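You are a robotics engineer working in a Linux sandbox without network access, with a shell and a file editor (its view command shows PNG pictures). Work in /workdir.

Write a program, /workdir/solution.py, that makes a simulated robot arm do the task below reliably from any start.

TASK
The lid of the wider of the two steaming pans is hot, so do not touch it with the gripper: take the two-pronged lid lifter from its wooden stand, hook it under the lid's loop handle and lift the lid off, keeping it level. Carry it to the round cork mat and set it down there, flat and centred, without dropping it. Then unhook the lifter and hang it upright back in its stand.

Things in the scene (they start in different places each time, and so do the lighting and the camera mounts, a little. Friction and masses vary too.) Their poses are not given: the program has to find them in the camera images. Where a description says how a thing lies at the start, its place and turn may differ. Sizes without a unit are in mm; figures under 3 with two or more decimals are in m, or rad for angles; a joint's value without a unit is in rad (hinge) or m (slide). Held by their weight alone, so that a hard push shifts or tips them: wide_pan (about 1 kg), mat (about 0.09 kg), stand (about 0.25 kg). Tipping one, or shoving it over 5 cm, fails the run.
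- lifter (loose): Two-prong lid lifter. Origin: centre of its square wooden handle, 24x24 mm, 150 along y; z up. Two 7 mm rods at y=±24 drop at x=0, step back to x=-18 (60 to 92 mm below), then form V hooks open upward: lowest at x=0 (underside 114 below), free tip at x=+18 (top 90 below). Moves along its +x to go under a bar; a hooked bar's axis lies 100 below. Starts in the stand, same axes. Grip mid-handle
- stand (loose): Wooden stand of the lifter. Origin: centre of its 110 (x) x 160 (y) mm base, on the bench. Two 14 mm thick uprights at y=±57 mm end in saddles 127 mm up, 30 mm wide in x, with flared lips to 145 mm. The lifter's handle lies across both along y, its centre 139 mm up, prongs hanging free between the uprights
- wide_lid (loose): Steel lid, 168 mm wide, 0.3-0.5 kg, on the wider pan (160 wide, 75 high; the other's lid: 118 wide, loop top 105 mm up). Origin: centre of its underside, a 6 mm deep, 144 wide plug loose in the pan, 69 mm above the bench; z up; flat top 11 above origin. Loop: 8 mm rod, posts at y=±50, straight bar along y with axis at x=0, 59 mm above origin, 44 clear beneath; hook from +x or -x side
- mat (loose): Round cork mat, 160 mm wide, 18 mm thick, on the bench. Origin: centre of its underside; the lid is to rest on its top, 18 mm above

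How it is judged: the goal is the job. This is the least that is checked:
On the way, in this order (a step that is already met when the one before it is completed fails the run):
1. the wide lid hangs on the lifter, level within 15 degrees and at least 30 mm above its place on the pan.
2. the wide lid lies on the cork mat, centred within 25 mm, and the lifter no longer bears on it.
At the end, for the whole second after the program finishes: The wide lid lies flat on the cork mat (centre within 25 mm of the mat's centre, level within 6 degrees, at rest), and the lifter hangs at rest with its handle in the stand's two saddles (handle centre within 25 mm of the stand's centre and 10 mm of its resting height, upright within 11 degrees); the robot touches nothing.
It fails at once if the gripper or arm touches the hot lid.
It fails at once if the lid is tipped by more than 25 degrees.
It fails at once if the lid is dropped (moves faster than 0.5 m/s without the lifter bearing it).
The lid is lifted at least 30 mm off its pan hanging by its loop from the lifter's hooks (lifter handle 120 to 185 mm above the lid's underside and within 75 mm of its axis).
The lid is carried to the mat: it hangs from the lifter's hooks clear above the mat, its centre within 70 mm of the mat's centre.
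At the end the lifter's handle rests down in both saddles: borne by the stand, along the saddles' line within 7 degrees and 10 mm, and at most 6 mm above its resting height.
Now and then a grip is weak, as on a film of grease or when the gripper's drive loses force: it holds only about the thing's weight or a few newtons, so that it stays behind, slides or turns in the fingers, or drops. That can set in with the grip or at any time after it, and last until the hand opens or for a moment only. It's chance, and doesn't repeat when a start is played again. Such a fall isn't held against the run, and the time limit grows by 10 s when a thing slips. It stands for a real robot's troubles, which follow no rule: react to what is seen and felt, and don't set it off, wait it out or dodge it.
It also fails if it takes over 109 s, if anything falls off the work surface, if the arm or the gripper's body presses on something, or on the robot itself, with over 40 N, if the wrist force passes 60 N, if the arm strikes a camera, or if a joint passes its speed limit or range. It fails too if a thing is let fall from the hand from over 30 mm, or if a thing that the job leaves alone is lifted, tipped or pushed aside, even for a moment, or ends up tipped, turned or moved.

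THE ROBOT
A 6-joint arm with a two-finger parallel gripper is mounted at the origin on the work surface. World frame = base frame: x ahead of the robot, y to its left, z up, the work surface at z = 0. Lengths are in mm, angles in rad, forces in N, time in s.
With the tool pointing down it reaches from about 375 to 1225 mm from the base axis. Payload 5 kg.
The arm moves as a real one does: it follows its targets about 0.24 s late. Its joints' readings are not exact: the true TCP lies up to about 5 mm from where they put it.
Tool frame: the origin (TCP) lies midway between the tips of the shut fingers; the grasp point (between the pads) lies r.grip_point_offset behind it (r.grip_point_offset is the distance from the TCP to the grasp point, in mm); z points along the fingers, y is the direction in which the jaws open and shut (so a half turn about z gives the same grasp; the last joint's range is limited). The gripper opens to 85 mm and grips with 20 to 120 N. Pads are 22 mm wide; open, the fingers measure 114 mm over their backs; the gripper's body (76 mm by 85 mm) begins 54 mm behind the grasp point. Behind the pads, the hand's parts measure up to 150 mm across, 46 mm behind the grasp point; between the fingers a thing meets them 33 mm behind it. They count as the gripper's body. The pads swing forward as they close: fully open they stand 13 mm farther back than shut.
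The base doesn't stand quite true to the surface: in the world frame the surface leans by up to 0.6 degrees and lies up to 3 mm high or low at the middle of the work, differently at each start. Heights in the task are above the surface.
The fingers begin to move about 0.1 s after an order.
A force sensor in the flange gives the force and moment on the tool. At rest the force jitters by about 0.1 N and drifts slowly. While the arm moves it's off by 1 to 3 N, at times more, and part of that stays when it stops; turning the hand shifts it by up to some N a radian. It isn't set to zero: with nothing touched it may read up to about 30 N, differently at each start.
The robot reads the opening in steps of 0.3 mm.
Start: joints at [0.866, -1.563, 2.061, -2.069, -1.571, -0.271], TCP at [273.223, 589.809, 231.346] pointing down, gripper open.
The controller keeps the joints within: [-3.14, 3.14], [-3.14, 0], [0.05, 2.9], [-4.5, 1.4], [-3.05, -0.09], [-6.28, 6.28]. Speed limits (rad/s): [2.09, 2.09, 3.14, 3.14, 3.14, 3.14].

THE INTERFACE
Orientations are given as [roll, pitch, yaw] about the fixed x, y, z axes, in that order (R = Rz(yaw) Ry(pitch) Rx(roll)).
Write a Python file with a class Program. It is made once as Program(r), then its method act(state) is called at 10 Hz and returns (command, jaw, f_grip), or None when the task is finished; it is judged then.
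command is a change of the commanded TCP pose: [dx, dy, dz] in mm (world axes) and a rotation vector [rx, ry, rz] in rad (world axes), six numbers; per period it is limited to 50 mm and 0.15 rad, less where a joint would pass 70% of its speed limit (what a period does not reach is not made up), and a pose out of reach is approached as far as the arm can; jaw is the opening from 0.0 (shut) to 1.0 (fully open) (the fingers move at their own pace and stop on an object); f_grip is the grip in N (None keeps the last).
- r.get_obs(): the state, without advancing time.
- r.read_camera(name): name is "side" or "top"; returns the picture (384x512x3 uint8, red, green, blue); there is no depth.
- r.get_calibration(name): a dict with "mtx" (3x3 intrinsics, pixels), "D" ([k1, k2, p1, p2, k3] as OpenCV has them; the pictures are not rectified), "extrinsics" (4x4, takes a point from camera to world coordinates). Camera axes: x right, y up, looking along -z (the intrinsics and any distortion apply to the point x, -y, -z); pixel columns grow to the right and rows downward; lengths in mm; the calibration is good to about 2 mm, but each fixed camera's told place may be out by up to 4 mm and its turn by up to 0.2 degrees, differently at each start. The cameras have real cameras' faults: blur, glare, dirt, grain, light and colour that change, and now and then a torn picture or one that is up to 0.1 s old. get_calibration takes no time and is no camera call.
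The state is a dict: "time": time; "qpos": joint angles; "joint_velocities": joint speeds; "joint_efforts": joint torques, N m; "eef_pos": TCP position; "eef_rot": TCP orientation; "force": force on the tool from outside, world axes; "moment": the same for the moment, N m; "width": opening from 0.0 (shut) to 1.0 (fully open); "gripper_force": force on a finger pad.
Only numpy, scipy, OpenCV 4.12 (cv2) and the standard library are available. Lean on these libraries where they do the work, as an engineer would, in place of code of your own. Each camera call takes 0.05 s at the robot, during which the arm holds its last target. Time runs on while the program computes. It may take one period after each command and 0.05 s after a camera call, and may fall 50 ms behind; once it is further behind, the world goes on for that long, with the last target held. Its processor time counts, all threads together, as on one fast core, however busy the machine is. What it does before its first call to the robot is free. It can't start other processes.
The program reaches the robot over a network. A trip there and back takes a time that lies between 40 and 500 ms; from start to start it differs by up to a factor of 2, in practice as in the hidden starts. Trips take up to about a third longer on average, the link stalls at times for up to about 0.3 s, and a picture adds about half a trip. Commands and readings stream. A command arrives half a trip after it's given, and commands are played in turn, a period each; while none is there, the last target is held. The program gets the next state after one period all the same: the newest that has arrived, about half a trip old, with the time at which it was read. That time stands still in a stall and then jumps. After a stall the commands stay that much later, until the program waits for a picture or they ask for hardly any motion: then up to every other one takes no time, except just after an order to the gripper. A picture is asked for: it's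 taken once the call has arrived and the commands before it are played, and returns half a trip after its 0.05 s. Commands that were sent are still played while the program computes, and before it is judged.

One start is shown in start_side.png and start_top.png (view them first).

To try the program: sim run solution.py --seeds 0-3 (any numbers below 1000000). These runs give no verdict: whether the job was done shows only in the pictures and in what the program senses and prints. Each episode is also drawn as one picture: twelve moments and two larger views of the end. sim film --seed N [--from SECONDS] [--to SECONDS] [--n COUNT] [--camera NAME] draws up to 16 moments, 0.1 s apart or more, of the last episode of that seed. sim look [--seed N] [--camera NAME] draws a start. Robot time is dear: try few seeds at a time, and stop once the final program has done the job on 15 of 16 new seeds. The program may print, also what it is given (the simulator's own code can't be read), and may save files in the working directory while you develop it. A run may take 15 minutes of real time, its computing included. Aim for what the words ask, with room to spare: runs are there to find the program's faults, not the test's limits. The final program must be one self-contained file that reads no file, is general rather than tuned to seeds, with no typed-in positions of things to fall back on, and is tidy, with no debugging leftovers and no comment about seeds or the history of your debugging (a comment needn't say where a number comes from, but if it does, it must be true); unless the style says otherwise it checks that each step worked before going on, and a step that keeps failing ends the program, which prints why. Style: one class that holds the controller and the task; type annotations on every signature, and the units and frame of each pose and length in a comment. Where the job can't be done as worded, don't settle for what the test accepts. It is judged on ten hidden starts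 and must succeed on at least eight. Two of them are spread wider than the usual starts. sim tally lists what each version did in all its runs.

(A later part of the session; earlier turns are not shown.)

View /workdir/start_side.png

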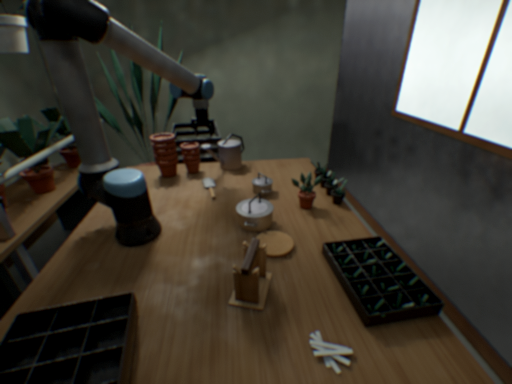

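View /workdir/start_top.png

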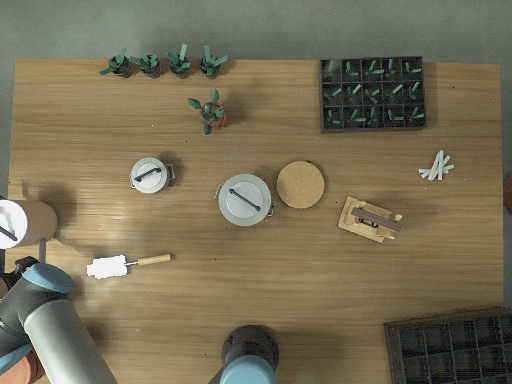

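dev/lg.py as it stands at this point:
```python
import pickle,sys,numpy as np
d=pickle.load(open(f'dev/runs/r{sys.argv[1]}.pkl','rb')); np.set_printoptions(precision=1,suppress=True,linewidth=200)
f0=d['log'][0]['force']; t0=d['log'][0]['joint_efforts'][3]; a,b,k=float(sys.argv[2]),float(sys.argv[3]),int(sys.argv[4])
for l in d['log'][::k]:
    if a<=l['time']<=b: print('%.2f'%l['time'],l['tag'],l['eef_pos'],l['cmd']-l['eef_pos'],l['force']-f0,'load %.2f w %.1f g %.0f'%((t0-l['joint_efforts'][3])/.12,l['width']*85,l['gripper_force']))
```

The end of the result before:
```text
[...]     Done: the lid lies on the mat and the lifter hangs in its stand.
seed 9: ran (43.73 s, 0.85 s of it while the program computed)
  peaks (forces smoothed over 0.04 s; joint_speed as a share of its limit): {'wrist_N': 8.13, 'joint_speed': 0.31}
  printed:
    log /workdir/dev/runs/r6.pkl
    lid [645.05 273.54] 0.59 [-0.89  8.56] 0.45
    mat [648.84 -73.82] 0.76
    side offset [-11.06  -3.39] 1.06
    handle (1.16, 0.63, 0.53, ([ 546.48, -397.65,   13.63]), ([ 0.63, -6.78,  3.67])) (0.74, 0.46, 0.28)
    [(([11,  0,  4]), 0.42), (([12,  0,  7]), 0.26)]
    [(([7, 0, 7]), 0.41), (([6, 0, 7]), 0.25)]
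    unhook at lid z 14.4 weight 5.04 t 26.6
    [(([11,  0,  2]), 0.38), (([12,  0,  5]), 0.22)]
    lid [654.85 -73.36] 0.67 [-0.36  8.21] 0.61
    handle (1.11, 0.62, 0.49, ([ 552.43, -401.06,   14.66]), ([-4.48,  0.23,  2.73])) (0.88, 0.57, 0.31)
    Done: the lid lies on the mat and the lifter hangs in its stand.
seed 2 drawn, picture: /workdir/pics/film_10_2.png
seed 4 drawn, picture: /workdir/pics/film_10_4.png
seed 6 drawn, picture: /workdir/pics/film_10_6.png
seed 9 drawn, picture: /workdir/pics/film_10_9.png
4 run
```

```bash
cd /workdir; python3 dev/lg.py 5 5 46 2; python3 dev/lg.py 6 7 21 2
```

View /workdir/pics/film_10_4.png

```text
5.08 take_lifter/arrive [596.7  86.8 255.6] [ -22.  -206.8  -22.8] [ 0.7  2.7 -0.5] load -0.45 w 60.0 g 0
5.28 take_lifter/arrive [596.8   6.6 246.9] [ -48.9 -200.1  -22.8] [1.3 0.  0.5] load -0.50 w 60.0 g 0
5.47 take_lifter/arrive [586.4 -72.1 238.2] [ -73.3 -188.2  -22.6] [ 2.  -0.9 -1.7] load -0.49 w 60.0 g 0
5.67 take_lifter/arrive [ 565.8 -148.   229.6] [ -82.3 -156.4  -19.9] [ 2.  -0.4  1.7] load -0.53 w 60.0 g 0
5.88 take_lifter/arrive [ 536.1 -218.9  221. ] [ -68.8 -106.4  -14.3] [ 0.1 -1.  -0.2] load -0.76 w 60.0 g 0
6.07 take_lifter/arrive/settle [ 505.2 -273.1  214. ] [-40.  -54.7  -7.7] [ 1.8 -1.  -0.7] load -0.91 w 60.0 g 0
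6.28 take_lifter/arrive/settle [ 479.9 -309.3  209. ] [-14.7 -18.5  -2.7] [ 0.1 -1.4 -0.5] load -0.94 w 60.0 g 0
6.47 take_lifter/arrive/settle [ 468.9 -323.3  206.9] [-3.7 -4.5 -0.6] [ 0.6 -0.5 -0.9] load -0.64 w 60.0 g 0
6.67 take_lifter/arrive/settle [ 466.  -326.9  206.4] [-0.8 -0.9 -0.1] [ 1.7 -0.5  0.1] load -0.08 w 60.0 g 0
6.88 take_lifter [ 465.4 -327.6  206.3] [ -0.2  -0.2 -14.6] [ 2.3 -0.2 -0.1] load -0.15 w 60.0 g 0
7.06 take_lifter [ 465.3 -327.8  205.3] [ -0.1   0.  -38.3] [ 1.7 -0.3  1.2] load 3.05 w 60.0 g 0
7.28 take_lifter [ 465.4 -328.   191.9] [ -0.2   0.2 -49.7] [1.4 0.  1.1] load 1.99 w 60.0 g 0
7.47 take_lifter [ 465.4 -328.   171.2] [ -0.2   0.2 -52.2] [ 1.5  0.1 -0.1] load 0.82 w 60.0 g 0
7.67 take_lifter [ 465.4 -328.1  146.1] [ -0.2   0.3 -30.8] [1.5 0.6 0.3] load -0.19 w 60.0 g 0
7.88 take_lifter [ 465.3 -327.9  125.5] [ -0.1   0.1 -10.2] [ 2.2  0.2 -0.6] load -3.36 w 60.0 g 0
8.07 take_lifter [ 465.2 -327.8  117.6] [ 0.  -0.  -2.3] [ 1.1 -0.  -0.4] load -1.36 w 60.0 g 0
8.26 take_lifter/close/settle [ 465.2 -327.8  115.8] [-0.  -0.  -0.5] [1.8 1.1 0. ] load -0.32 w 60.0 g 0
8.47 take_lifter/close [ 465.2 -327.8  115.4] [-0.   0.  -0.1] [1.4 0.9 0. ] load -0.18 w 60.0 g 0
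8.68 take_lifter/close [ 465.2 -327.8  115.3] [-0.  0. -0.] [1.2 0.5 0. ] load -0.04 w 48.2 g 0
8.88 take_lifter/close [ 465.3 -327.9  115.5] [-0.1  0.1 -0.2] [ 1.4 -0.   1.8] load -2.00 w 23.7 g 29
9.07 take_lifter/close [ 465.3 -327.9  115.4] [-0.1  0.1 -0.1] [ 1.4 -0.3  1.8] load -2.17 w 23.5 g 32
9.28 take_lifter [ 465.3 -327.9  115.4] [-0.1  0.1 15.7] [ 1.4 -0.4  1.3] load -2.15 w 23.7 g 19
9.46 take_lifter [ 465.1 -327.6  116.3] [ 0.1 -0.1 44.6] [ 1.3 -0.8 -1.4] load -2.29 w 23.7 g 18
9.68 take_lifter [ 465.1 -327.7  131. ] [ 0.1 -0.1 59.8] [ 1.4 -0.3 -2.7] load 0.06 w 23.5 g 36
9.88 take_lifter [ 465.3 -327.9  156.7] [-0.1  0.1 63.9] [ 0.1 -0.9 -1.7] load 1.74 w 23.5 g 36
10.07 take_lifter [ 465.4 -328.1  185.7] [-0.2  0.3 64.8] [ 0.6 -0.1 -2.7] load 2.38 w 23.5 g 36
10.28 take_lifter [ 465.4 -328.1  215.3] [-0.2  0.3 51. ] [ 0.4  0.3 -2.9] load 2.57 w 23.5 g 36
10.46 take_lifter/check_grip/settle [ 465.5 -328.1  241.8] [-0.2  0.3 24.5] [ 1.  -0.2 -1.7] load 5.17 w 23.5 g 36
10.68 take_lifter/check_grip/settle [ 465.3 -327.9  260.4] [-0.1  0.2  5.9] [ 1.2  0.1 -1.7] load 4.43 w 23.5 g 36
10.88 take_lifter/check_grip/settle [ 465.2 -327.7  264.9] [ 0.  -0.1  1.4] [ 0.8  0.3 -2.4] load 2.87 w 23.5 g 36
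11.43 hook_lid/arrive [ 465.1 -327.7  266.1] [1.4 3.4 0.2] [ 0.8  0.5 -2.2] load 2.37 w 23.5 g 36
11.62 hook_lid/arrive [ 465.2 -327.4  266.1] [11.2 31.9  0.2] [ 0.7  0.3 -2.6] load 2.07 w 23.5 g 36
11.82 hook_lid/arrive [ 468.  -320.   266.1] [22.3 77.3  0.2] [ 0.4 -1.2 -2.1] load 1.30 w 23.5 g 36
12.03 hook_lid/arrive [ 477.3 -292.3  266.1] [ 21.7 104.5   0.2] [ 0.9 -1.3 -1.7] load 1.27 w 23.5 g 36
12.22 hook_lid/arrive [ 489.3 -246.8  266.2] [ 12.9 113.1   0.1] [ 0.8 -0.7 -3.6] load 1.85 w 23.5 g 36
12.43 hook_lid/arrive [ 498.2 -194.   266.2] [  1.8 113.2   0.1] [ 0.4 -1.3 -2.9] load 2.01 w 23.5 g 36
12.62 hook_lid/arrive [ 502.1 -140.2  266.2] [ -9.2 110.4   0.1] [ 0.8 -0.  -1.4] load 2.12 w 23.5 g 36
12.82 hook_lid/arrive [500.6 -87.3 266.2] [-19.7 106.3   0.1] [ 1.7 -0.2 -2.5] load 1.96 w 23.5 g 36
13.02 hook_lid/arrive [494.3 -38.1 266.2] [-29.8 103.3   0.1] [ 1.4  1.  -1.8] load 2.09 w 23.5 g 36
13.22 hook_lid/arrive [482.5  13.  266.2] [-38.3  95.3   0.1] [ 1.4 -1.  -3.8] load 2.13 w 23.5 g 36
13.43 hook_lid/arrive [466.7  59.5 266.2] [-41.   80.3   0.1] [ 2.4  1.1 -2.7] load 2.07 w 23.5 g 36
13.62 hook_lid/arrive [448.2 100.5 266.2] [-29.   49.4   0.1] [-0.   1.2 -3.2] load 2.76 w 23.5 g 36
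13.82 hook_lid/arrive/settle [430.8 131.6 266.2] [-11.6  18.2   0.1] [ 1.6 -0.6 -3. ] load 3.77 w 23.5 g 36
14.03 hook_lid/arrive/settle [421.8 145.6 266.1] [-2.7  4.2  0.2] [ 0.3 -0.4 -1.3] load 2.85 w 23.5 g 36
14.22 hook_lid/arrive/settle [419.7 148.9 266.1] [-0.5  0.9  0.2] [ 1.4  0.  -2.8] load 2.51 w 23.5 g 36
14.77 hook_lid/lower [419.  149.8 266.1] [  0.1   0.  -13.1] [ 1.8 -0.1 -2.6] load 2.34 w 23.5 g 36
14.97 hook_lid/lower [419.1 149.8 264.5] [  0.   -0.  -35.2] [ 1.8 -0.9 -2.2] load 5.31 w 23.5 g 36
15.17 hook_lid/lower [419.3 149.8 252.1] [ -0.1   0.  -46.5] [ 1.1 -0.3 -2.1] load 4.26 w 23.5 g 36
15.37 hook_lid/lower [419.4 149.8 231.2] [ -0.2   0.  -38.9] [ 1.9 -1.2 -0.9] load 3.12 w 23.5 g 36
15.57 hook_lid/lower [419.3 149.8 209.1] [ -0.1   0.  -19.5] [ 0.8 -0.9 -2.5] load -0.04 w 23.5 g 36
15.77 hook_lid/lower [419.  149.8 195.9] [ 0.1 -0.  -8.9] [ 0.7 -0.4 -2.4] load 0.80 w 23.5 g 36
15.96 hook_lid/lower [419.  149.9 190.7] [ 0.2 -0.  -6.4] [ 1.3  0.1 -2.9] load 1.85 w 23.5 g 36
16.17 hook_lid/lower [419.  149.8 187.4] [ 0.2 -0.  -5.7] [ 0.  -0.5 -2. ] load 2.35 w 23.5 g 36
16.37 hook_lid/lower [419.  149.9 184.6] [ 0.2 -0.  -4.3] [ 1.  -1.2 -2.4] load 2.43 w 23.5 g 36
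16.57 hook_lid/lower [419.  149.9 181.9] [ 0.2 -0.  -1.6] [ 1.5  0.2 -2.5] load 1.77 w 23.5 g 36
16.77 hook_lid [419.  149.9 180.5] [ 3.7 -0.8 -0.2] [ 1.9 -0.2 -2.3] load 2.32 w 23.5 g 36
16.97 hook_lid [419.1 149.8 180.2] [12.5 -3.   0.1] [ 0.5 -0.5 -2.1] load 3.18 w 23.5 g 36
17.16 hook_lid [422.6 149.  180.1] [18.  -4.4  0.2] [ 0.3 -0.4 -2. ] load 3.12 w 23.5 g 36
17.35 hook_lid [429.6 147.3 180.2] [20.1 -5.2  0.1] [ 1.2  0.4 -2.1] load 2.54 w 23.5 g 36
17.56 hook_lid [438.6 145.  180.1] [20.4 -5.5  0.2] [ 1.   0.5 -2. ] load 2.45 w 23.5 g 36
17.76 hook_lid [447.7 142.7 180.2] [15.  -4.1  0.1] [ 2.3 -0.3 -2.4] load 2.45 w 23.5 g 36
17.95 hook_lid [456.2 140.3 180.2] [ 6.5 -1.8  0.1] [ 1.5  0.1 -2.2] load 1.51 w 23.5 g 36
18.17 hook_lid [461.2 138.9 180.1] [ 1.5 -0.4  0.2] [ 1.9 -0.7 -2.3] load 2.13 w 23.5 g 36
18.37 hook_lid/weigh [462.3 138.6 180.1] [ 0.5 -0.1  0.2] [ 1.8 -1.3 -2.8] load 2.24 w 23.5 g 36
18.57 hook_lid/weigh [462.5 138.5 180.1] [ 0.2 -0.   0.2] [ 1.5 -1.3 -2.6] load 2.34 w 23.5 g 36
18.77 hook_lid [462.5 138.5 180.1] [ 0.2 -0.   6.7] [ 1.3 -1.  -2.4] load 2.38 w 23.5 g 36
18.96 hook_lid [462.5 138.5 181.1] [ 0.2 -0.  12.3] [ 1.5 -1.  -2.9] load 1.30 w 23.5 g 36
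19.17 hook_lid [462.6 138.5 186. ] [ 0.2 -0.  13.9] [ 1.7 -0.2 -2.8] load 2.19 w 23.5 g 36
19.37 hook_lid [462.6 138.5 192.2] [ 0.2 -0.  14.3] [ 1.  -0.9 -1.9] load 2.35 w 23.5 g 36
19.56 hook_lid [462.6 138.5 198.4] [ 0.1 -0.  14.6] [ 1.4  0.3 -2.6] load 2.49 w 23.5 g 36
19.77 hook_lid/weigh/settle [462.6 138.5 205.2] [ 0.1 -0.  11.1] [ 0.4  0.2 -2.4] load 2.40 w 23.5 g 36
19.96 hook_lid/weigh/settle [462.3 138.5 211.1] [ 0.4 -0.   5.2] [ 0.9  0.2 -6.6] load 7.70 w 23.5 g 35
20.17 hook_lid/weigh/settle [462.3 138.5 214.7] [ 0.4 -0.   1.6] [ 1.6  0.  -6.1] load 6.79 w 23.5 g 35
20.37 hook_lid/weigh [462.3 138.5 215.5] [ 0.4 -0.   0.8] [ 1.5 -0.4 -6.6] load 6.52 w 23.5 g 35
20.56 hook_lid/weigh [462.3 138.5 215.7] [ 0.5 -0.   0.6] [ 1.7 -0.1 -6.2] load 6.42 w 23.5 g 35
20.76 carry_lid [462.3 138.5 215.7] [ 0.5 -0.  13. ] [ 1.6  0.1 -6.5] load 6.45 w 23.5 g 35
20.97 carry_lid [462.2 138.5 217. ] [ 0.5 -0.  32.9] [ 1.  -0.4 -7. ] load 3.57 w 23.5 g 35
21.17 carry_lid [462.3 138.5 227.9] [ 0.4 -0.  34.4] [ 0.5 -0.3 -6.9] load 5.04 w 23.5 g 35
21.37 carry_lid [462.5 138.5 245.8] [ 2.8  5.2 16.5] [ 1.6  0.7 -6. ] load 7.93 w 23.5 g 35
21.57 carry_lid [462.8 139.1 257.6] [10.1 20.9  4.7] [ 0.4 -0.2 -5.2] load 8.46 w 23.5 g 35
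21.77 carry_lid [465.4 144.6 260.9] [19.6 43.7  1.4] [ 0.8 -0.9 -6. ] load 8.34 w 23.5 g 35
21.97 carry_lid [472.3 159.3 261.7] [25.6 63.7  0.6] [ 0.9 -1.3 -5. ] load 7.56 w 23.5 g 35
22.16 carry_lid [482.9 183.6 261.9] [26.7 76.4  0.4] [ 2.3 -0.6 -6. ] load 6.58 w 23.5 g 35
22.37 carry_lid [495.9 217.4 262.1] [24.  82.1  0.2] [ 3.7 -0.3 -6.6] load 6.15 w 23.5 g 35
22.57 carry_lid [507.7 253.7 262.1] [20.8 87.6  0.2] [ 1.7 -1.3 -6.4] load 6.04 w 23.5 g 35
22.77 carry_lid [518.2 292.6 262.1] [17.  92.   0.2] [ 0.2 -0.3 -4.6] load 5.92 w 23.5 g 35
22.97 carry_lid [527.2 334.  262.1] [11.6 82.8  0.2] [ 1.5 -1.3 -6.7] load 5.81 w 23.5 g 35
23.17 carry_lid [533.9 375.4 262.1] [ 6.2 57.9  0.2] [ 1.8  0.1 -6.5] load 5.49 w 23.5 g 35
23.36 carry_lid [537.7 407.1 261.9] [ 2.6 28.2 -3.1] [ 1.7  1.1 -6.2] load 5.62 w 23.5 g 35
23.57 carry_lid [539.4 427.1 261.6] [  0.9   8.3 -24.6] [ 1.2 -0.7 -6.4] load 6.66 w 23.5 g 35
23.76 carry_lid [540.  433.4 256.3] [  0.4   2.  -41.6] [ 0.8 -0.5 -5.5] load 8.08 w 23.5 g 35
23.96 carry_lid [540.1 434.9 239.5] [  0.2   0.5 -47.1] [ 1.2 -1.2 -6.3] load 7.05 w 23.5 g 35
24.17 carry_lid [540.1 435.2 217.5] [  0.2   0.2 -39.2] [ 1.4  0.8 -6.2] load 6.68 w 23.5 g 35
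24.36 carry_lid/settle [540.1 435.2 196.6] [  0.2   0.1 -18.3] [ 1.6 -0.3 -7.4] load 4.71 w 23.5 g 35
24.57 carry_lid/settle [539.9 435.1 182.3] [ 0.5  0.2 -4. ] [ 1.4  0.1 -6.2] load 5.06 w 23.5 g 35
24.77 carry_lid/settle [539.9 435.2 178.6] [ 0.5  0.2 -0.3] [ 1.8 -0.3 -6. ] load 5.83 w 23.5 g 35
24.97 carry_lid [539.9 435.2 177.9] [ 0.4  0.2 -5.3] [ 0.9 -0.6 -6.5] load 6.23 w 23.5 g 35
25.17 carry_lid [539.9 435.2 176.8] [  0.4   0.2 -10. ] [ 1.3 -0.3 -6. ] load 6.74 w 23.5 g 35
25.37 carry_lid [539.9 435.2 172.5] [  0.4   0.2 -11.5] [ 1.  -0.9 -5.8] load 6.52 w 23.5 g 35
25.56 carry_lid [539.9 435.2 167.3] [  0.4   0.2 -12. ] [ 1.4 -0.6 -6.3] load 6.45 w 23.5 g 35
25.76 carry_lid [539.9 435.2 161.6] [  0.4   0.2 -12.1] [ 1.  -1.  -5.5] load 6.39 w 23.5 g 35
25.95 carry_lid [539.9 435.2 156.1] [  0.4   0.2 -12.4] [ 1.1 -0.1 -5.6] load 6.44 w 23.5 g 35
26.17 carry_lid [540.2 435.3 150.2] [-0.  -0.   2.8] [ 2.  -0.1 -2.1] load 2.46 w 23.5 g 36
26.37 carry_lid/unhook/unhook [540.1 435.3 144.8] [0.1 0.1 1.8] [ 0.4  0.1 -3.9] load -1.48 w 23.5 g 36
26.57 carry_lid/unhook/unhook [540.1 435.3 148.3] [ 0.1  0.  -8.5] [ 1.  -0.7 -1.7] load 3.71 w 23.5 g 36
26.76 carry_lid/unhook/unhook [540.1 435.3 146.4] [  0.2   0.1 -13.3] [ 1.3 -0.1 -2.5] load 3.12 w 23.5 g 36
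26.97 carry_lid/unhook/unhook [540.1 435.3 140.5] [ -3.1   1.  -10.4] [ 1.1 -0.4 -2.2] load 2.61 w 23.5 g 36
27.16 carry_lid/unhook/unhook [540.1 435.3 134.3] [-13.7   4.   -4.3] [ 2.   0.6 -1.7] load 1.58 w 23.5 g 36
27.37 carry_lid/unhook/unhook [536.1 436.4 130.8] [-20.4   5.7  -0.8] [ 1.8  0.6 -2.3] load 2.02 w 23.5 g 36
27.57 carry_lid/unhook/unhook [527.5 438.9 130. ] [-22.2   5.8   0. ] [ 1.4 -0.6 -1.9] load 2.24 w 23.5 g 36
27.77 carry_lid/unhook/unhook [517.3 441.6 129.9] [-20.5   5.1   0.2] [ 0.7 -0.5 -2.4] load 2.41 w 23.5 g 36
27.97 carry_lid/unhook/unhook/settle [506.9 444.2 129.8] [-10.1   2.5   0.2] [ 1.2 -0.2 -2.4] load 2.51 w 23.5 g 36
28.17 carry_lid/unhook/unhook/settle [499.5 446.  129.8] [-2.7  0.8  0.2] [ 1.  -0.2 -3.2] load 2.62 w 23.5 g 36
28.37 carry_lid/unhook/unhook/rise [497.2 446.5 129.8] [-0.4  0.2  3.7] [ 1.7 -1.2 -2.2] load 2.49 w 23.5 g 36
28.57 carry_lid/unhook/unhook/rise [496.7 446.6 129.9] [ 0.1  0.1 31.2] [ 1.2 -1.5 -2. ] load 1.49 w 23.5 g 36
28.77 carry_lid/unhook/unhook/rise [496.5 446.5 135.7] [ 0.3  0.2 62.5] [ 0.9  0.3 -3.3] load -1.13 w 23.5 g 36
28.98 carry_lid/unhook/unhook/rise [496.8 446.7 160.1] [-0.   0.  75.1] [ 0.5 -0.  -3.6] load 0.91 w 23.5 g 36
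29.17 carry_lid/unhook/unhook/rise [497.1 446.9 192.4] [-0.3 -0.2 70.4] [ 0.6 -0.6 -1.7] load 1.84 w 23.5 g 36
29.37 hang_lifter/arrive [497.3 447.  228.2] [ 1.8 -3.5 38.1] [ 1.9 -0.9 -2.6] load 4.19 w 23.5 g 36
29.55 hang_lifter/arrive [497.2 446.8 252.9] [ 19.4 -29.9  13.4] [ 1.5 -0.9 -2.3] load 5.65 w 23.5 g 36
29.77 hang_lifter/arrive [500.8 441.  263.5] [ 44.1 -73.7   2.8] [ 0.6 -0.  -1.7] load 3.76 w 23.5 g 36
29.98 hang_lifter/arrive [517.6 415.2 265.6] [  51.7 -101.1    0.7] [ 1.8  0.7 -1.6] load 2.32 w 23.5 g 36
30.16 hang_lifter/arrive [540.4 375.6 266. ] [  48.3 -116.1    0.3] [ 0.1  0.3 -1.7] load 2.24 w 23.5 g 36
30.37 hang_lifter/arrive [565.6 322.5 266.1] [  37.3 -118.6    0.2] [ 1.8  1.7 -4.7] load 2.05 w 23.5 g 36
30.56 hang_lifter/arrive [585.  270.8 266.1] [  27.2 -122.8    0.2] [ 2.4  0.2 -2.3] load 2.16 w 23.5 g 36
30.76 hang_lifter/arrive [600.3 215.6 266.1] [  16.1 -123.5    0.2] [ 1.  -0.7 -1.7] load 2.09 w 23.5 g 36
30.97 hang_lifter/arrive [610.9 157.3 266.1] [   4.6 -120.8    0.2] [ 1.   0.9 -3.8] load 2.00 w 23.5 g 36
31.15 hang_lifter/arrive [615.7 106.  266.1] [  -5.8 -124.1    0.2] [ 2.2  1.6 -2.1] load 1.98 w 23.5 g 36
31.37 hang_lifter/arrive [615.9  45.8 266.1] [ -16.5 -117.2    0.2] [ 1.  -0.1 -3.1] load 2.06 w 23.5 g 36
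31.55 hang_lifter/arrive [611.6  -4.5 266.1] [ -27.1 -118.6    0.2] [ 1.2 -0.6 -2.5] load 2.03 w 23.5 g 36
31.77 hang_lifter/arrive [601.4 -62.6 266.1] [ -36.2 -110.1    0.2] [ 0.6 -0.1 -2.2] load 2.12 w 23.5 g 36
31.96 hang_lifter/arrive [ 587.8 -112.5  266.1] [ -46.  -107.5    0.2] [ 2.1 -0.2 -3.7] load 1.97 w 23.5 g 36
32.16 hang_lifter/arrive [ 569.5 -162.5  266.1] [ -54.8 -101.9    0.2] [ 0.9  1.1 -3.6] load 1.97 w 23.5 g 36
32.37 hang_lifter/arrive [ 545.9 -212.2  266.1] [-60.8 -92.3   0.2] [ 2.2 -0.6 -1.5] load 2.09 w 23.5 g 36
32.57 hang_lifter/arrive [ 519.4 -257.1  266.1] [-51.9 -68.2   0.2] [ 0.8 -0.7 -2.9] load 2.22 w 23.5 g 36
32.77 hang_lifter/arrive/settle [ 490.9 -296.9  266.1] [-25.7 -30.9   0.2] [ 0.8 -0.2 -1.7] load 2.03 w 23.5 g 36
32.97 hang_lifter/arrive/settle [ 473.5 -318.2  266.1] [-8.3 -9.6  0.2] [-0.9 -0.5 -2.7] load 2.23 w 23.5 g 36
33.16 hang_lifter/arrive/settle [ 467.1 -325.4  266.1] [-1.9 -2.4  0.2] [ 1.7  0.3 -2.7] load 2.30 w 23.5 g 36
33.73 hang_lifter/lower [ 465.1 -327.6  266.1] [ 0.1 -0.2 -3.2] [ 1.7  0.3 -2.9] load 2.42 w 23.5 g 36
33.84 hang_lifter/lower [ 465.1 -327.7  266.1] [  0.1  -0.1 -25.8] [ 1.6  0.2 -2.9] load 2.52 w 23.5 g 36
34.12 hang_lifter/lower [ 465.2 -327.8  260.1] [  0.   -0.  -44.1] [ 1.7  0.2 -2.8] load 1.37 w 23.5 g 36
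34.33 hang_lifter/lower [ 465.2 -327.8  251.6] [ -0.   -0.  -59.9] [ 1.2 -0.8 -1.6] load 4.63 w 23.5 g 36
34.52 hang_lifter/lower [ 465.3 -327.9  234. ] [ -0.1   0.1 -66.5] [ 0.6 -1.3 -1.9] load 3.33 w 23.5 g 36
34.73 hang_lifter/lower [ 465.3 -327.9  211.2] [ -0.1   0.1 -68. ] [ 0.1 -0.3 -3.1] load 2.92 w 23.5 g 36
34.92 hang_lifter/lower [ 465.3 -327.9  187.3] [ -0.1   0.1 -58. ] [ 0.6 -0.4 -2.3] load 2.67 w 23.5 g 36
35.12 hang_lifter/lower [ 465.3 -327.9  163.1] [ -0.1   0.1 -36.5] [ 0.8  0.2 -2.4] load 2.10 w 23.5 g 36
35.33 hang_lifter/lower [ 465.2 -327.8  141.5] [  0.   -0.  -17.6] [ 1.1  0.1 -4.1] load -0.25 w 23.5 g 36
35.52 hang_lifter/lower [ 465.1 -327.6  131. ] [ 0.1 -0.2 -9.7] [ 0.6 -0.4 -2.8] load 1.30 w 23.5 g 36
35.73 hang_lifter/lower [ 465.1 -327.6  126.5] [ 0.1 -0.2 -7.8] [ 1.2  0.6 -2.5] load 2.06 w 23.5 g 36
35.92 hang_lifter/lower [ 465.1 -327.6  123.4] [ 0.1 -0.2 -6.1] [ 0.9  0.1 -1.9] load 2.19 w 23.5 g 36
36.11 hang_lifter/lower [ 465.1 -327.6  120.9] [ 0.1 -0.2 -3.6] [ 1.1  1.1 -2.2] load 2.33 w 23.5 g 36
36.33 hang_lifter/lower [ 465.8 -328.4  119.4] [-0.5  0.7  0.1] [-2.5  5.4 24.3] load -9.27 w 23.5 g 39
36.52 hang_lifter [ 466.2 -329.   119.3] [-1.   1.2  0.2] [-3.3  6.5 32.2] load -13.08 w 23.5 g 40
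36.73 hang_lifter [ 465.5 -328.1  119.1] [-0.3  0.3  0.5] [ 0.9  0.3 -0.7] load 2.88 w 30.5 g 0
36.92 park/rise [ 465.2 -327.8  119.3] [-0.   0.   3.9] [ 1.3 -0.3 -0.3] load -0.07 w 59.2 g 0
37.12 park/rise [ 465.2 -327.8  119.5] [-0.  -0.  33.2] [ 1.4 -0.6 -0.7] load -0.99 w 60.0 g 0
37.27 park/rise [ 465.1 -327.7  121.2] [ 0.1 -0.1 69.8] [ 0.1  0.4 -0.4] load -3.52 w 60.0 g 0
37.51 park/rise [ 465.3 -327.9  142.7] [-0.1  0.1 86.6] [ 1.1 -0.9  0.1] load -0.58 w 60.0 g 0
37.73 park/rise [ 465.4 -328.   168.8] [-0.2  0.2 98.9] [ 2.5  0.2 -0.4] load -2.64 w 60.0 g 0
37.92 park/rise [ 465.5 -328.2  199.4] [ -0.3   0.4 105.8] [-0.7 -0.3 -0.7] load -0.97 w 60.0 g 0
38.12 park/rise [ 465.7 -328.4  235.9] [-0.5  0.6 84.1] [ 0.3 -0.5 -0.1] load -0.08 w 60.0 g 0
38.33 park/arrive [ 465.7 -328.5  273.7] [ 8.2 11.6 46.3] [ 1.4 -0.7 -0.8] load 1.77 w 60.0 g 0
38.52 park/arrive [ 465.7 -328.3  304.3] [33.1 45.5 15.7] [-0.3 -0.1  1.4] load 3.62 w 60.0 g 0
38.73 park/arrive [ 468.  -324.8  316.4] [ 66.5 103.    3.6] [ 0.5 -0.4 -0.9] load 1.34 w 60.0 g 0
38.92 park/arrive [ 481.3 -307.5  319.3] [ 84.5 159.7   0.7] [-0.2 -2.7 -0.9] load -0.55 w 60.0 g 0
39.11 park/arrive [ 505.6 -272.5  319.8] [ 81.3 203.2   0.2] [ 1.  -0.7 -0. ] load -0.35 w 60.0 g 0
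39.33 park/arrive [ 541.7 -207.3  320. ] [ 55.3 219.4  -0. ] [ 0.9 -0.   0.1] load -0.53 w 60.0 g 0
39.52 park/arrive [ 570.3 -134.4  320. ] [ 25.6 229.5  -0. ] [ 1.1 -1.7  0.8] load -0.52 w 60.0 g 0
39.73 park/arrive [589.4 -55.8 320. ] [ -6.1 233.7  -0. ] [ 2.4  0.1 -0.8] load -0.56 w 60.0 g 0
39.92 park/arrive [597.6  22.4 320. ] [-38.5 236.6  -0. ] [ 0.4 -0.8 -0.2] load -0.59 w 60.0 g 0
40.12 park/arrive [595.  105.4 320. ] [-71.4 231.5  -0. ] [ 1.3  0.3 -0.6] load -0.44 w 60.0 g 0
40.32 park/arrive [580.9 188.2 320. ] [-103.6  221.9   -0. ] [ 0.5 -0.6  0.6] load -0.63 w 60.0 g 0
40.51 park/arrive [556.7 265.7 320. ] [-135.8  211.    -0. ] [ 1.9 -1.1 -0.4] load -0.65 w 60.0 g 0
40.73 park/arrive [516.7 349.5 320. ] [-160.9  185.4   -0. ] [ 2.7 -0.1 -0.3] load -0.58 w 60.0 g 0
40.92 park/arrive [470.9 418.7 320. ] [-166.9  152.7   -0. ] [1.  0.6 0.1] load -0.54 w 60.0 g 0
41.12 park/arrive [410.7 486.9 320. ] [-134.   100.9   -0. ] [-0.5  1.5 -0.9] load -0.53 w 60.0 g 0
41.33 park/arrive/settle [350.6 539.1 320. ] [-77.4  50.8  -0. ] [1.  1.7 0.2] load -0.26 w 60.0 g 0
41.52 park/arrive/settle [304.6 571.1 320. ] [-31.4  18.7  -0. ] [-0.2  0.4  0.3] load -0.08 w 60.0 g 0
41.73 park/arrive/settle [281.5 585.1 320. ] [-8.3  4.7 -0. ] [-0.   1.5 -0.1] load -0.07 w 60.0 g 0
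41.92 park/arrive/settle [275.  588.8 320. ] [-1.8  1.  -0. ] [ 0.2 -0.2  0.7] load -0.21 w 60.0 g 0
7.08 take_lifter [ 546.7 -397.9  163.3] [ -0.2   0.2 -44.4] [ 0.2  1.9 -1.3] load 0.09 w 60.0 g 0
7.27 take_lifter [ 546.7 -397.9  140.2] [ -0.2   0.2 -24.9] [ 0.   2.8 -1.5] load -1.23 w 60.0 g 0
7.47 take_lifter [ 546.5 -397.6  122.4] [ 0.  -0.  -7.1] [-0.8  2.1 -1.3] load -2.65 w 60.0 g 0
7.67 take_lifter [ 546.5 -397.6  116.7] [ 0.  -0.  -1.4] [-0.3  2.3 -0.5] load -0.87 w 60.0 g 0
7.88 take_lifter/close [ 546.5 -397.6  115.6] [ 0.  -0.  -0.3] [-0.2  2.4 -0.5] load -0.46 w 60.0 g 0
8.07 take_lifter/close [ 546.5 -397.6  115.4] [-0.  -0.  -0.1] [-0.1  2.1 -0.9] load -0.26 w 54.2 g 0
8.28 take_lifter/close [ 546.4 -397.7  115.4] [ 0.   0.  -0.1] [-1.8  1.7 -0.3] load -0.04 w 24.5 g 0
8.47 take_lifter/close [ 546.5 -397.7  115.4] [-0.   0.1 -0.1] [-1.2  2.4  0.6] load -0.87 w 23.5 g 32
8.68 take_lifter [ 546.5 -397.7  115.4] [-0.1  0.1 15.7] [-1.1  2.3  0.3] load -1.79 w 23.5 g 32
8.87 take_lifter [ 546.3 -397.4  118.6] [ 0.2 -0.3 42.3] [ 0.4  2.3 -5. ] load -0.52 w 23.5 g 31
9.07 take_lifter [ 546.4 -397.5  136.8] [ 0.1 -0.1 54. ] [-1.2  2.6 -3.5] load 0.82 w 23.5 g 31
9.28 take_lifter [ 546.6 -397.8  165. ] [-0.1  0.1 55.6] [-0.3  2.  -3.7] load 1.86 w 23.5 g 31
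9.47 take_lifter [ 546.7 -397.8  194.3] [-0.2  0.2 56.2] [-0.3  1.7 -3.2] load 2.19 w 23.5 g 31
9.68 take_lifter [ 546.7 -397.9  224. ] [-0.2  0.2 42.3] [-1.   3.  -3.1] load 2.64 w 23.5 g 31
9.88 take_lifter/check_grip/settle [ 546.7 -397.9  250.5] [-0.2  0.2 15.8] [ 0.7  0.9 -2.7] load 5.17 w 23.5 g 31
10.07 take_lifter/check_grip/settle [ 546.6 -397.7  262.5] [-0.1  0.   3.8] [-0.4  2.  -3.1] load 3.64 w 23.5 g 31
10.28 take_lifter/check_grip/settle [ 546.4 -397.6  265.3] [ 0.1 -0.1  1. ] [-0.2  2.5 -3.1] load 2.53 w 23.5 g 31
10.74 hook_lid/arrive [ 546.4 -397.5  266. ] [ 8.6 12.5  0.3] [-0.5  2.4 -3.5] load 2.26 w 23.5 g 31
10.93 hook_lid/arrive [ 548.4 -394.6  266. ] [30.2 48.6  0.3] [-1.   1.3 -3.1] load 1.99 w 23.5 g 31
11.14 hook_lid/arrive [ 561.  -375.3  266. ] [43.9 81.3  0.3] [-1.8  1.2 -2.5] load 1.82 w 23.5 g 31
11.34 hook_lid/arrive [ 583.9 -336.2  266. ] [42.7 96.1  0.3] [-0.9  1.4 -3.8] load 1.93 w 23.5 g 31
11.54 hook_lid/arrive [ 608.1 -286.6  266.1] [ 35.4 102.    0.2] [ 0.1  0.5 -2.4] load 2.07 w 23.5 g 31
11.74 hook_lid/arrive [ 628.9 -233.   266.1] [ 26.6 105.    0.2] [-0.9  2.1 -4.3] load 2.03 w 23.5 g 31
11.93 hook_lid/arrive [ 644.6 -179.8  266.1] [ 18.  109.2   0.2] [-0.3  2.4 -2.6] load 2.12 w 23.5 g 31
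12.14 hook_lid/arrive [ 656.6 -120.7  266.1] [  8.1 107.7   0.2] [-0.3  3.4 -3.5] load 2.07 w 23.5 g 31
12.34 hook_lid/arrive [663.  -63.4 266.1] [ -1.3 107.7   0.2] [-0.4  2.6 -2.4] load 2.05 w 23.5 g 31
12.54 hook_lid/arrive [664.4  -5.8 266.1] [-10.6 107.    0.2] [ 0.8  1.7 -3.6] load 2.14 w 23.5 g 31
12.74 hook_lid/arrive [660.9  51.5 266.1] [-19.7 105.4   0.2] [ 0.4  1.3 -4.7] load 2.05 w 23.5 g 31
12.93 hook_lid/arrive [652.8 105.9 266.1] [-29.1 105.4   0.2] [-0.3  1.2 -2. ] load 2.05 w 23.5 g 31
13.14 hook_lid/arrive [639.1 163.8 266.1] [-32.2  88.6   0.2] [-1.7  1.9 -3.4] load 1.97 w 23.5 g 31
13.34 hook_lid/arrive [622.2 215.1 266.1] [-21.4  50.8   0.2] [-0.9  1.7 -3.7] load 2.45 w 23.5 g 31
13.54 hook_lid/arrive/settle [608.2 249.1 266.1] [-7.5 16.7  0.2] [-1.1  3.4 -2.9] load 2.78 w 23.5 g 31
13.74 hook_lid/arrive/settle [602.3 262.  266.1] [-1.6  3.9  0.2] [-0.3  1.9 -3.9] load 2.43 w 23.5 g 31
13.94 hook_lid/arrive/settle [600.9 265.1 266.1] [-0.2  0.8  0.2] [-0.2  2.  -3.6] load 2.40 w 23.5 g 31
14.40 hook_lid/lower [600.6 265.8 266.1] [  0.1   0.  -13.1] [ 0.3  1.8 -3.6] load 2.77 w 23.5 g 31
14.61 hook_lid/lower [600.7 265.9 262.3] [ -0.  -0. -33.] [ 0.5  1.7 -2.9] load 4.14 w 23.5 g 31
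14.81 hook_lid/lower [600.8 265.9 247.2] [ -0.1  -0.  -41.5] [-0.4  2.  -1.9] load 3.44 w 23.5 g 31
15.01 hook_lid/lower [600.8 265.9 225.5] [ -0.1  -0.  -33.2] [ 0.2  3.5 -2.7] load 2.42 w 23.5 g 31
15.21 hook_lid/lower [600.6 265.9 204.6] [  0.1   0.  -15. ] [-0.7  2.5 -3. ] load 0.29 w 23.5 g 31
15.41 hook_lid/lower [600.5 265.8 194.1] [ 0.2  0.  -7.1] [-0.6  2.2 -3.2] load 1.40 w 23.5 g 31
15.61 hook_lid/lower [600.5 265.9 189.5] [ 0.2  0.  -5.2] [-0.1  2.4 -3. ] load 2.02 w 23.5 g 31
15.79 hook_lid/lower [600.6 265.8 186.7] [ 0.2  0.  -5.1] [ 0.1  2.8 -2.6] load 2.31 w 23.5 g 31
16.01 hook_lid/lower [600.5 265.9 183.8] [ 0.2  0.  -3.5] [-0.8  1.8 -2.5] load 2.32 w 23.5 g 31
16.21 hook_lid/lower [600.5 265.8 181.3] [ 0.2  0.  -1. ] [-0.8  2.3 -2.9] load 1.88 w 23.5 g 31
16.41 hook_lid [600.5 265.9 180.3] [ 8.3  1.5 -0. ] [-1.2  2.1 -2.7] load 2.24 w 23.5 g 31
16.60 hook_lid [602.9 266.3 180.1] [15.   2.6  0.2] [-0.5  1.8 -3.8] load 2.40 w 23.5 g 31
16.81 hook_lid [610.3 267.6 180.1] [16.9  2.9  0.2] [-0.5  2.2 -3. ] load 2.27 w 23.5 g 31
17.00 hook_lid [618.7 269.1 180.1] [17.9  3.1  0.2] [-1.6  1.5 -3.8] load 2.30 w 23.5 g 31
17.21 hook_lid [628.2 270.7 180.1] [16.8  2.8  0.2] [-1.3  2.5 -3. ] load 2.32 w 23.5 g 31
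17.41 hook_lid [637.4 272.3 180.1] [7.6 1.3 0.2] [-0.1  2.  -2.5] load 2.37 w 23.5 g 31
17.60 hook_lid [642.9 273.2 180.1] [2.2 0.4 0.2] [-0.9  2.  -2.4] load 2.02 w 23.5 g 31
17.81 hook_lid/weigh [644.5 273.4 180.1] [0.6 0.1 0.2] [-1.1  2.5 -2. ] load 2.33 w 23.5 g 31
18.01 hook_lid/weigh [644.8 273.5 180.1] [0.2 0.  0.2] [-1.1  2.4 -2.3] load 2.24 w 23.5 g 31
18.20 hook_lid [644.9 273.5 180.1] [0.2 0.  6.8] [-0.7  2.5 -2.5] load 1.99 w 23.5 g 31
18.41 hook_lid [644.8 273.5 182.3] [ 0.2  0.  11.1] [-0.6  1.7 -3.7] load 1.73 w 23.5 g 31
18.61 hook_lid [644.9 273.5 187.7] [ 0.2  0.  12.2] [-0.3  2.6 -3.7] load 2.20 w 23.5 g 31
18.80 hook_lid [644.9 273.5 193.7] [ 0.2  0.  12.7] [-1.3  2.4 -4.3] load 5.80 w 23.5 g 31
19.01 hook_lid [644.5 273.5 200.1] [ 0.6  0.1 12.9] [-3.1  1.9 -6.6] load 12.31 w 23.5 g 31
19.21 hook_lid/weigh/settle [644.5 273.5 206.6] [0.5 0.1 9.7] [-0.5  2.1 -8.3] load 7.38 w 23.5 g 31
19.41 hook_lid/weigh/settle [644.6 273.5 212.6] [0.4 0.1 3.7] [-0.3  2.3 -8.2] load 7.78 w 23.5 g 31
19.61 hook_lid/weigh/settle [644.6 273.5 214.9] [0.5 0.1 1.4] [-0.6  2.2 -7.8] load 7.54 w 23.5 g 31
19.81 hook_lid/weigh [644.6 273.5 215.4] [0.5 0.1 0.9] [-0.4  2.2 -8.1] load 7.37 w 23.5 g 31
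20.01 carry_lid [644.5 273.5 215.5] [0.5 0.1 4.5] [-0.6  2.  -8.1] load 7.34 w 23.5 g 31
20.21 carry_lid [644.5 273.4 216.1] [ 0.6  0.1 26.8] [-0.5  2.3 -8.7] load 5.17 w 23.5 g 31
20.41 carry_lid [644.5 273.5 226.1] [ 0.6  0.1 39.9] [-0.1  3.8 -8.5] load 5.78 w 23.5 g 31
20.61 carry_lid [644.7 273.5 245.9] [ 0.3  0.  43.3] [ 0.9  2.5 -9. ] load 6.86 w 23.5 g 31
20.79 carry_lid [644.8 273.5 266.3] [ 0.2  0.  45.9] [-0.8  2.6 -8.6] load 7.24 w 23.5 g 31
```

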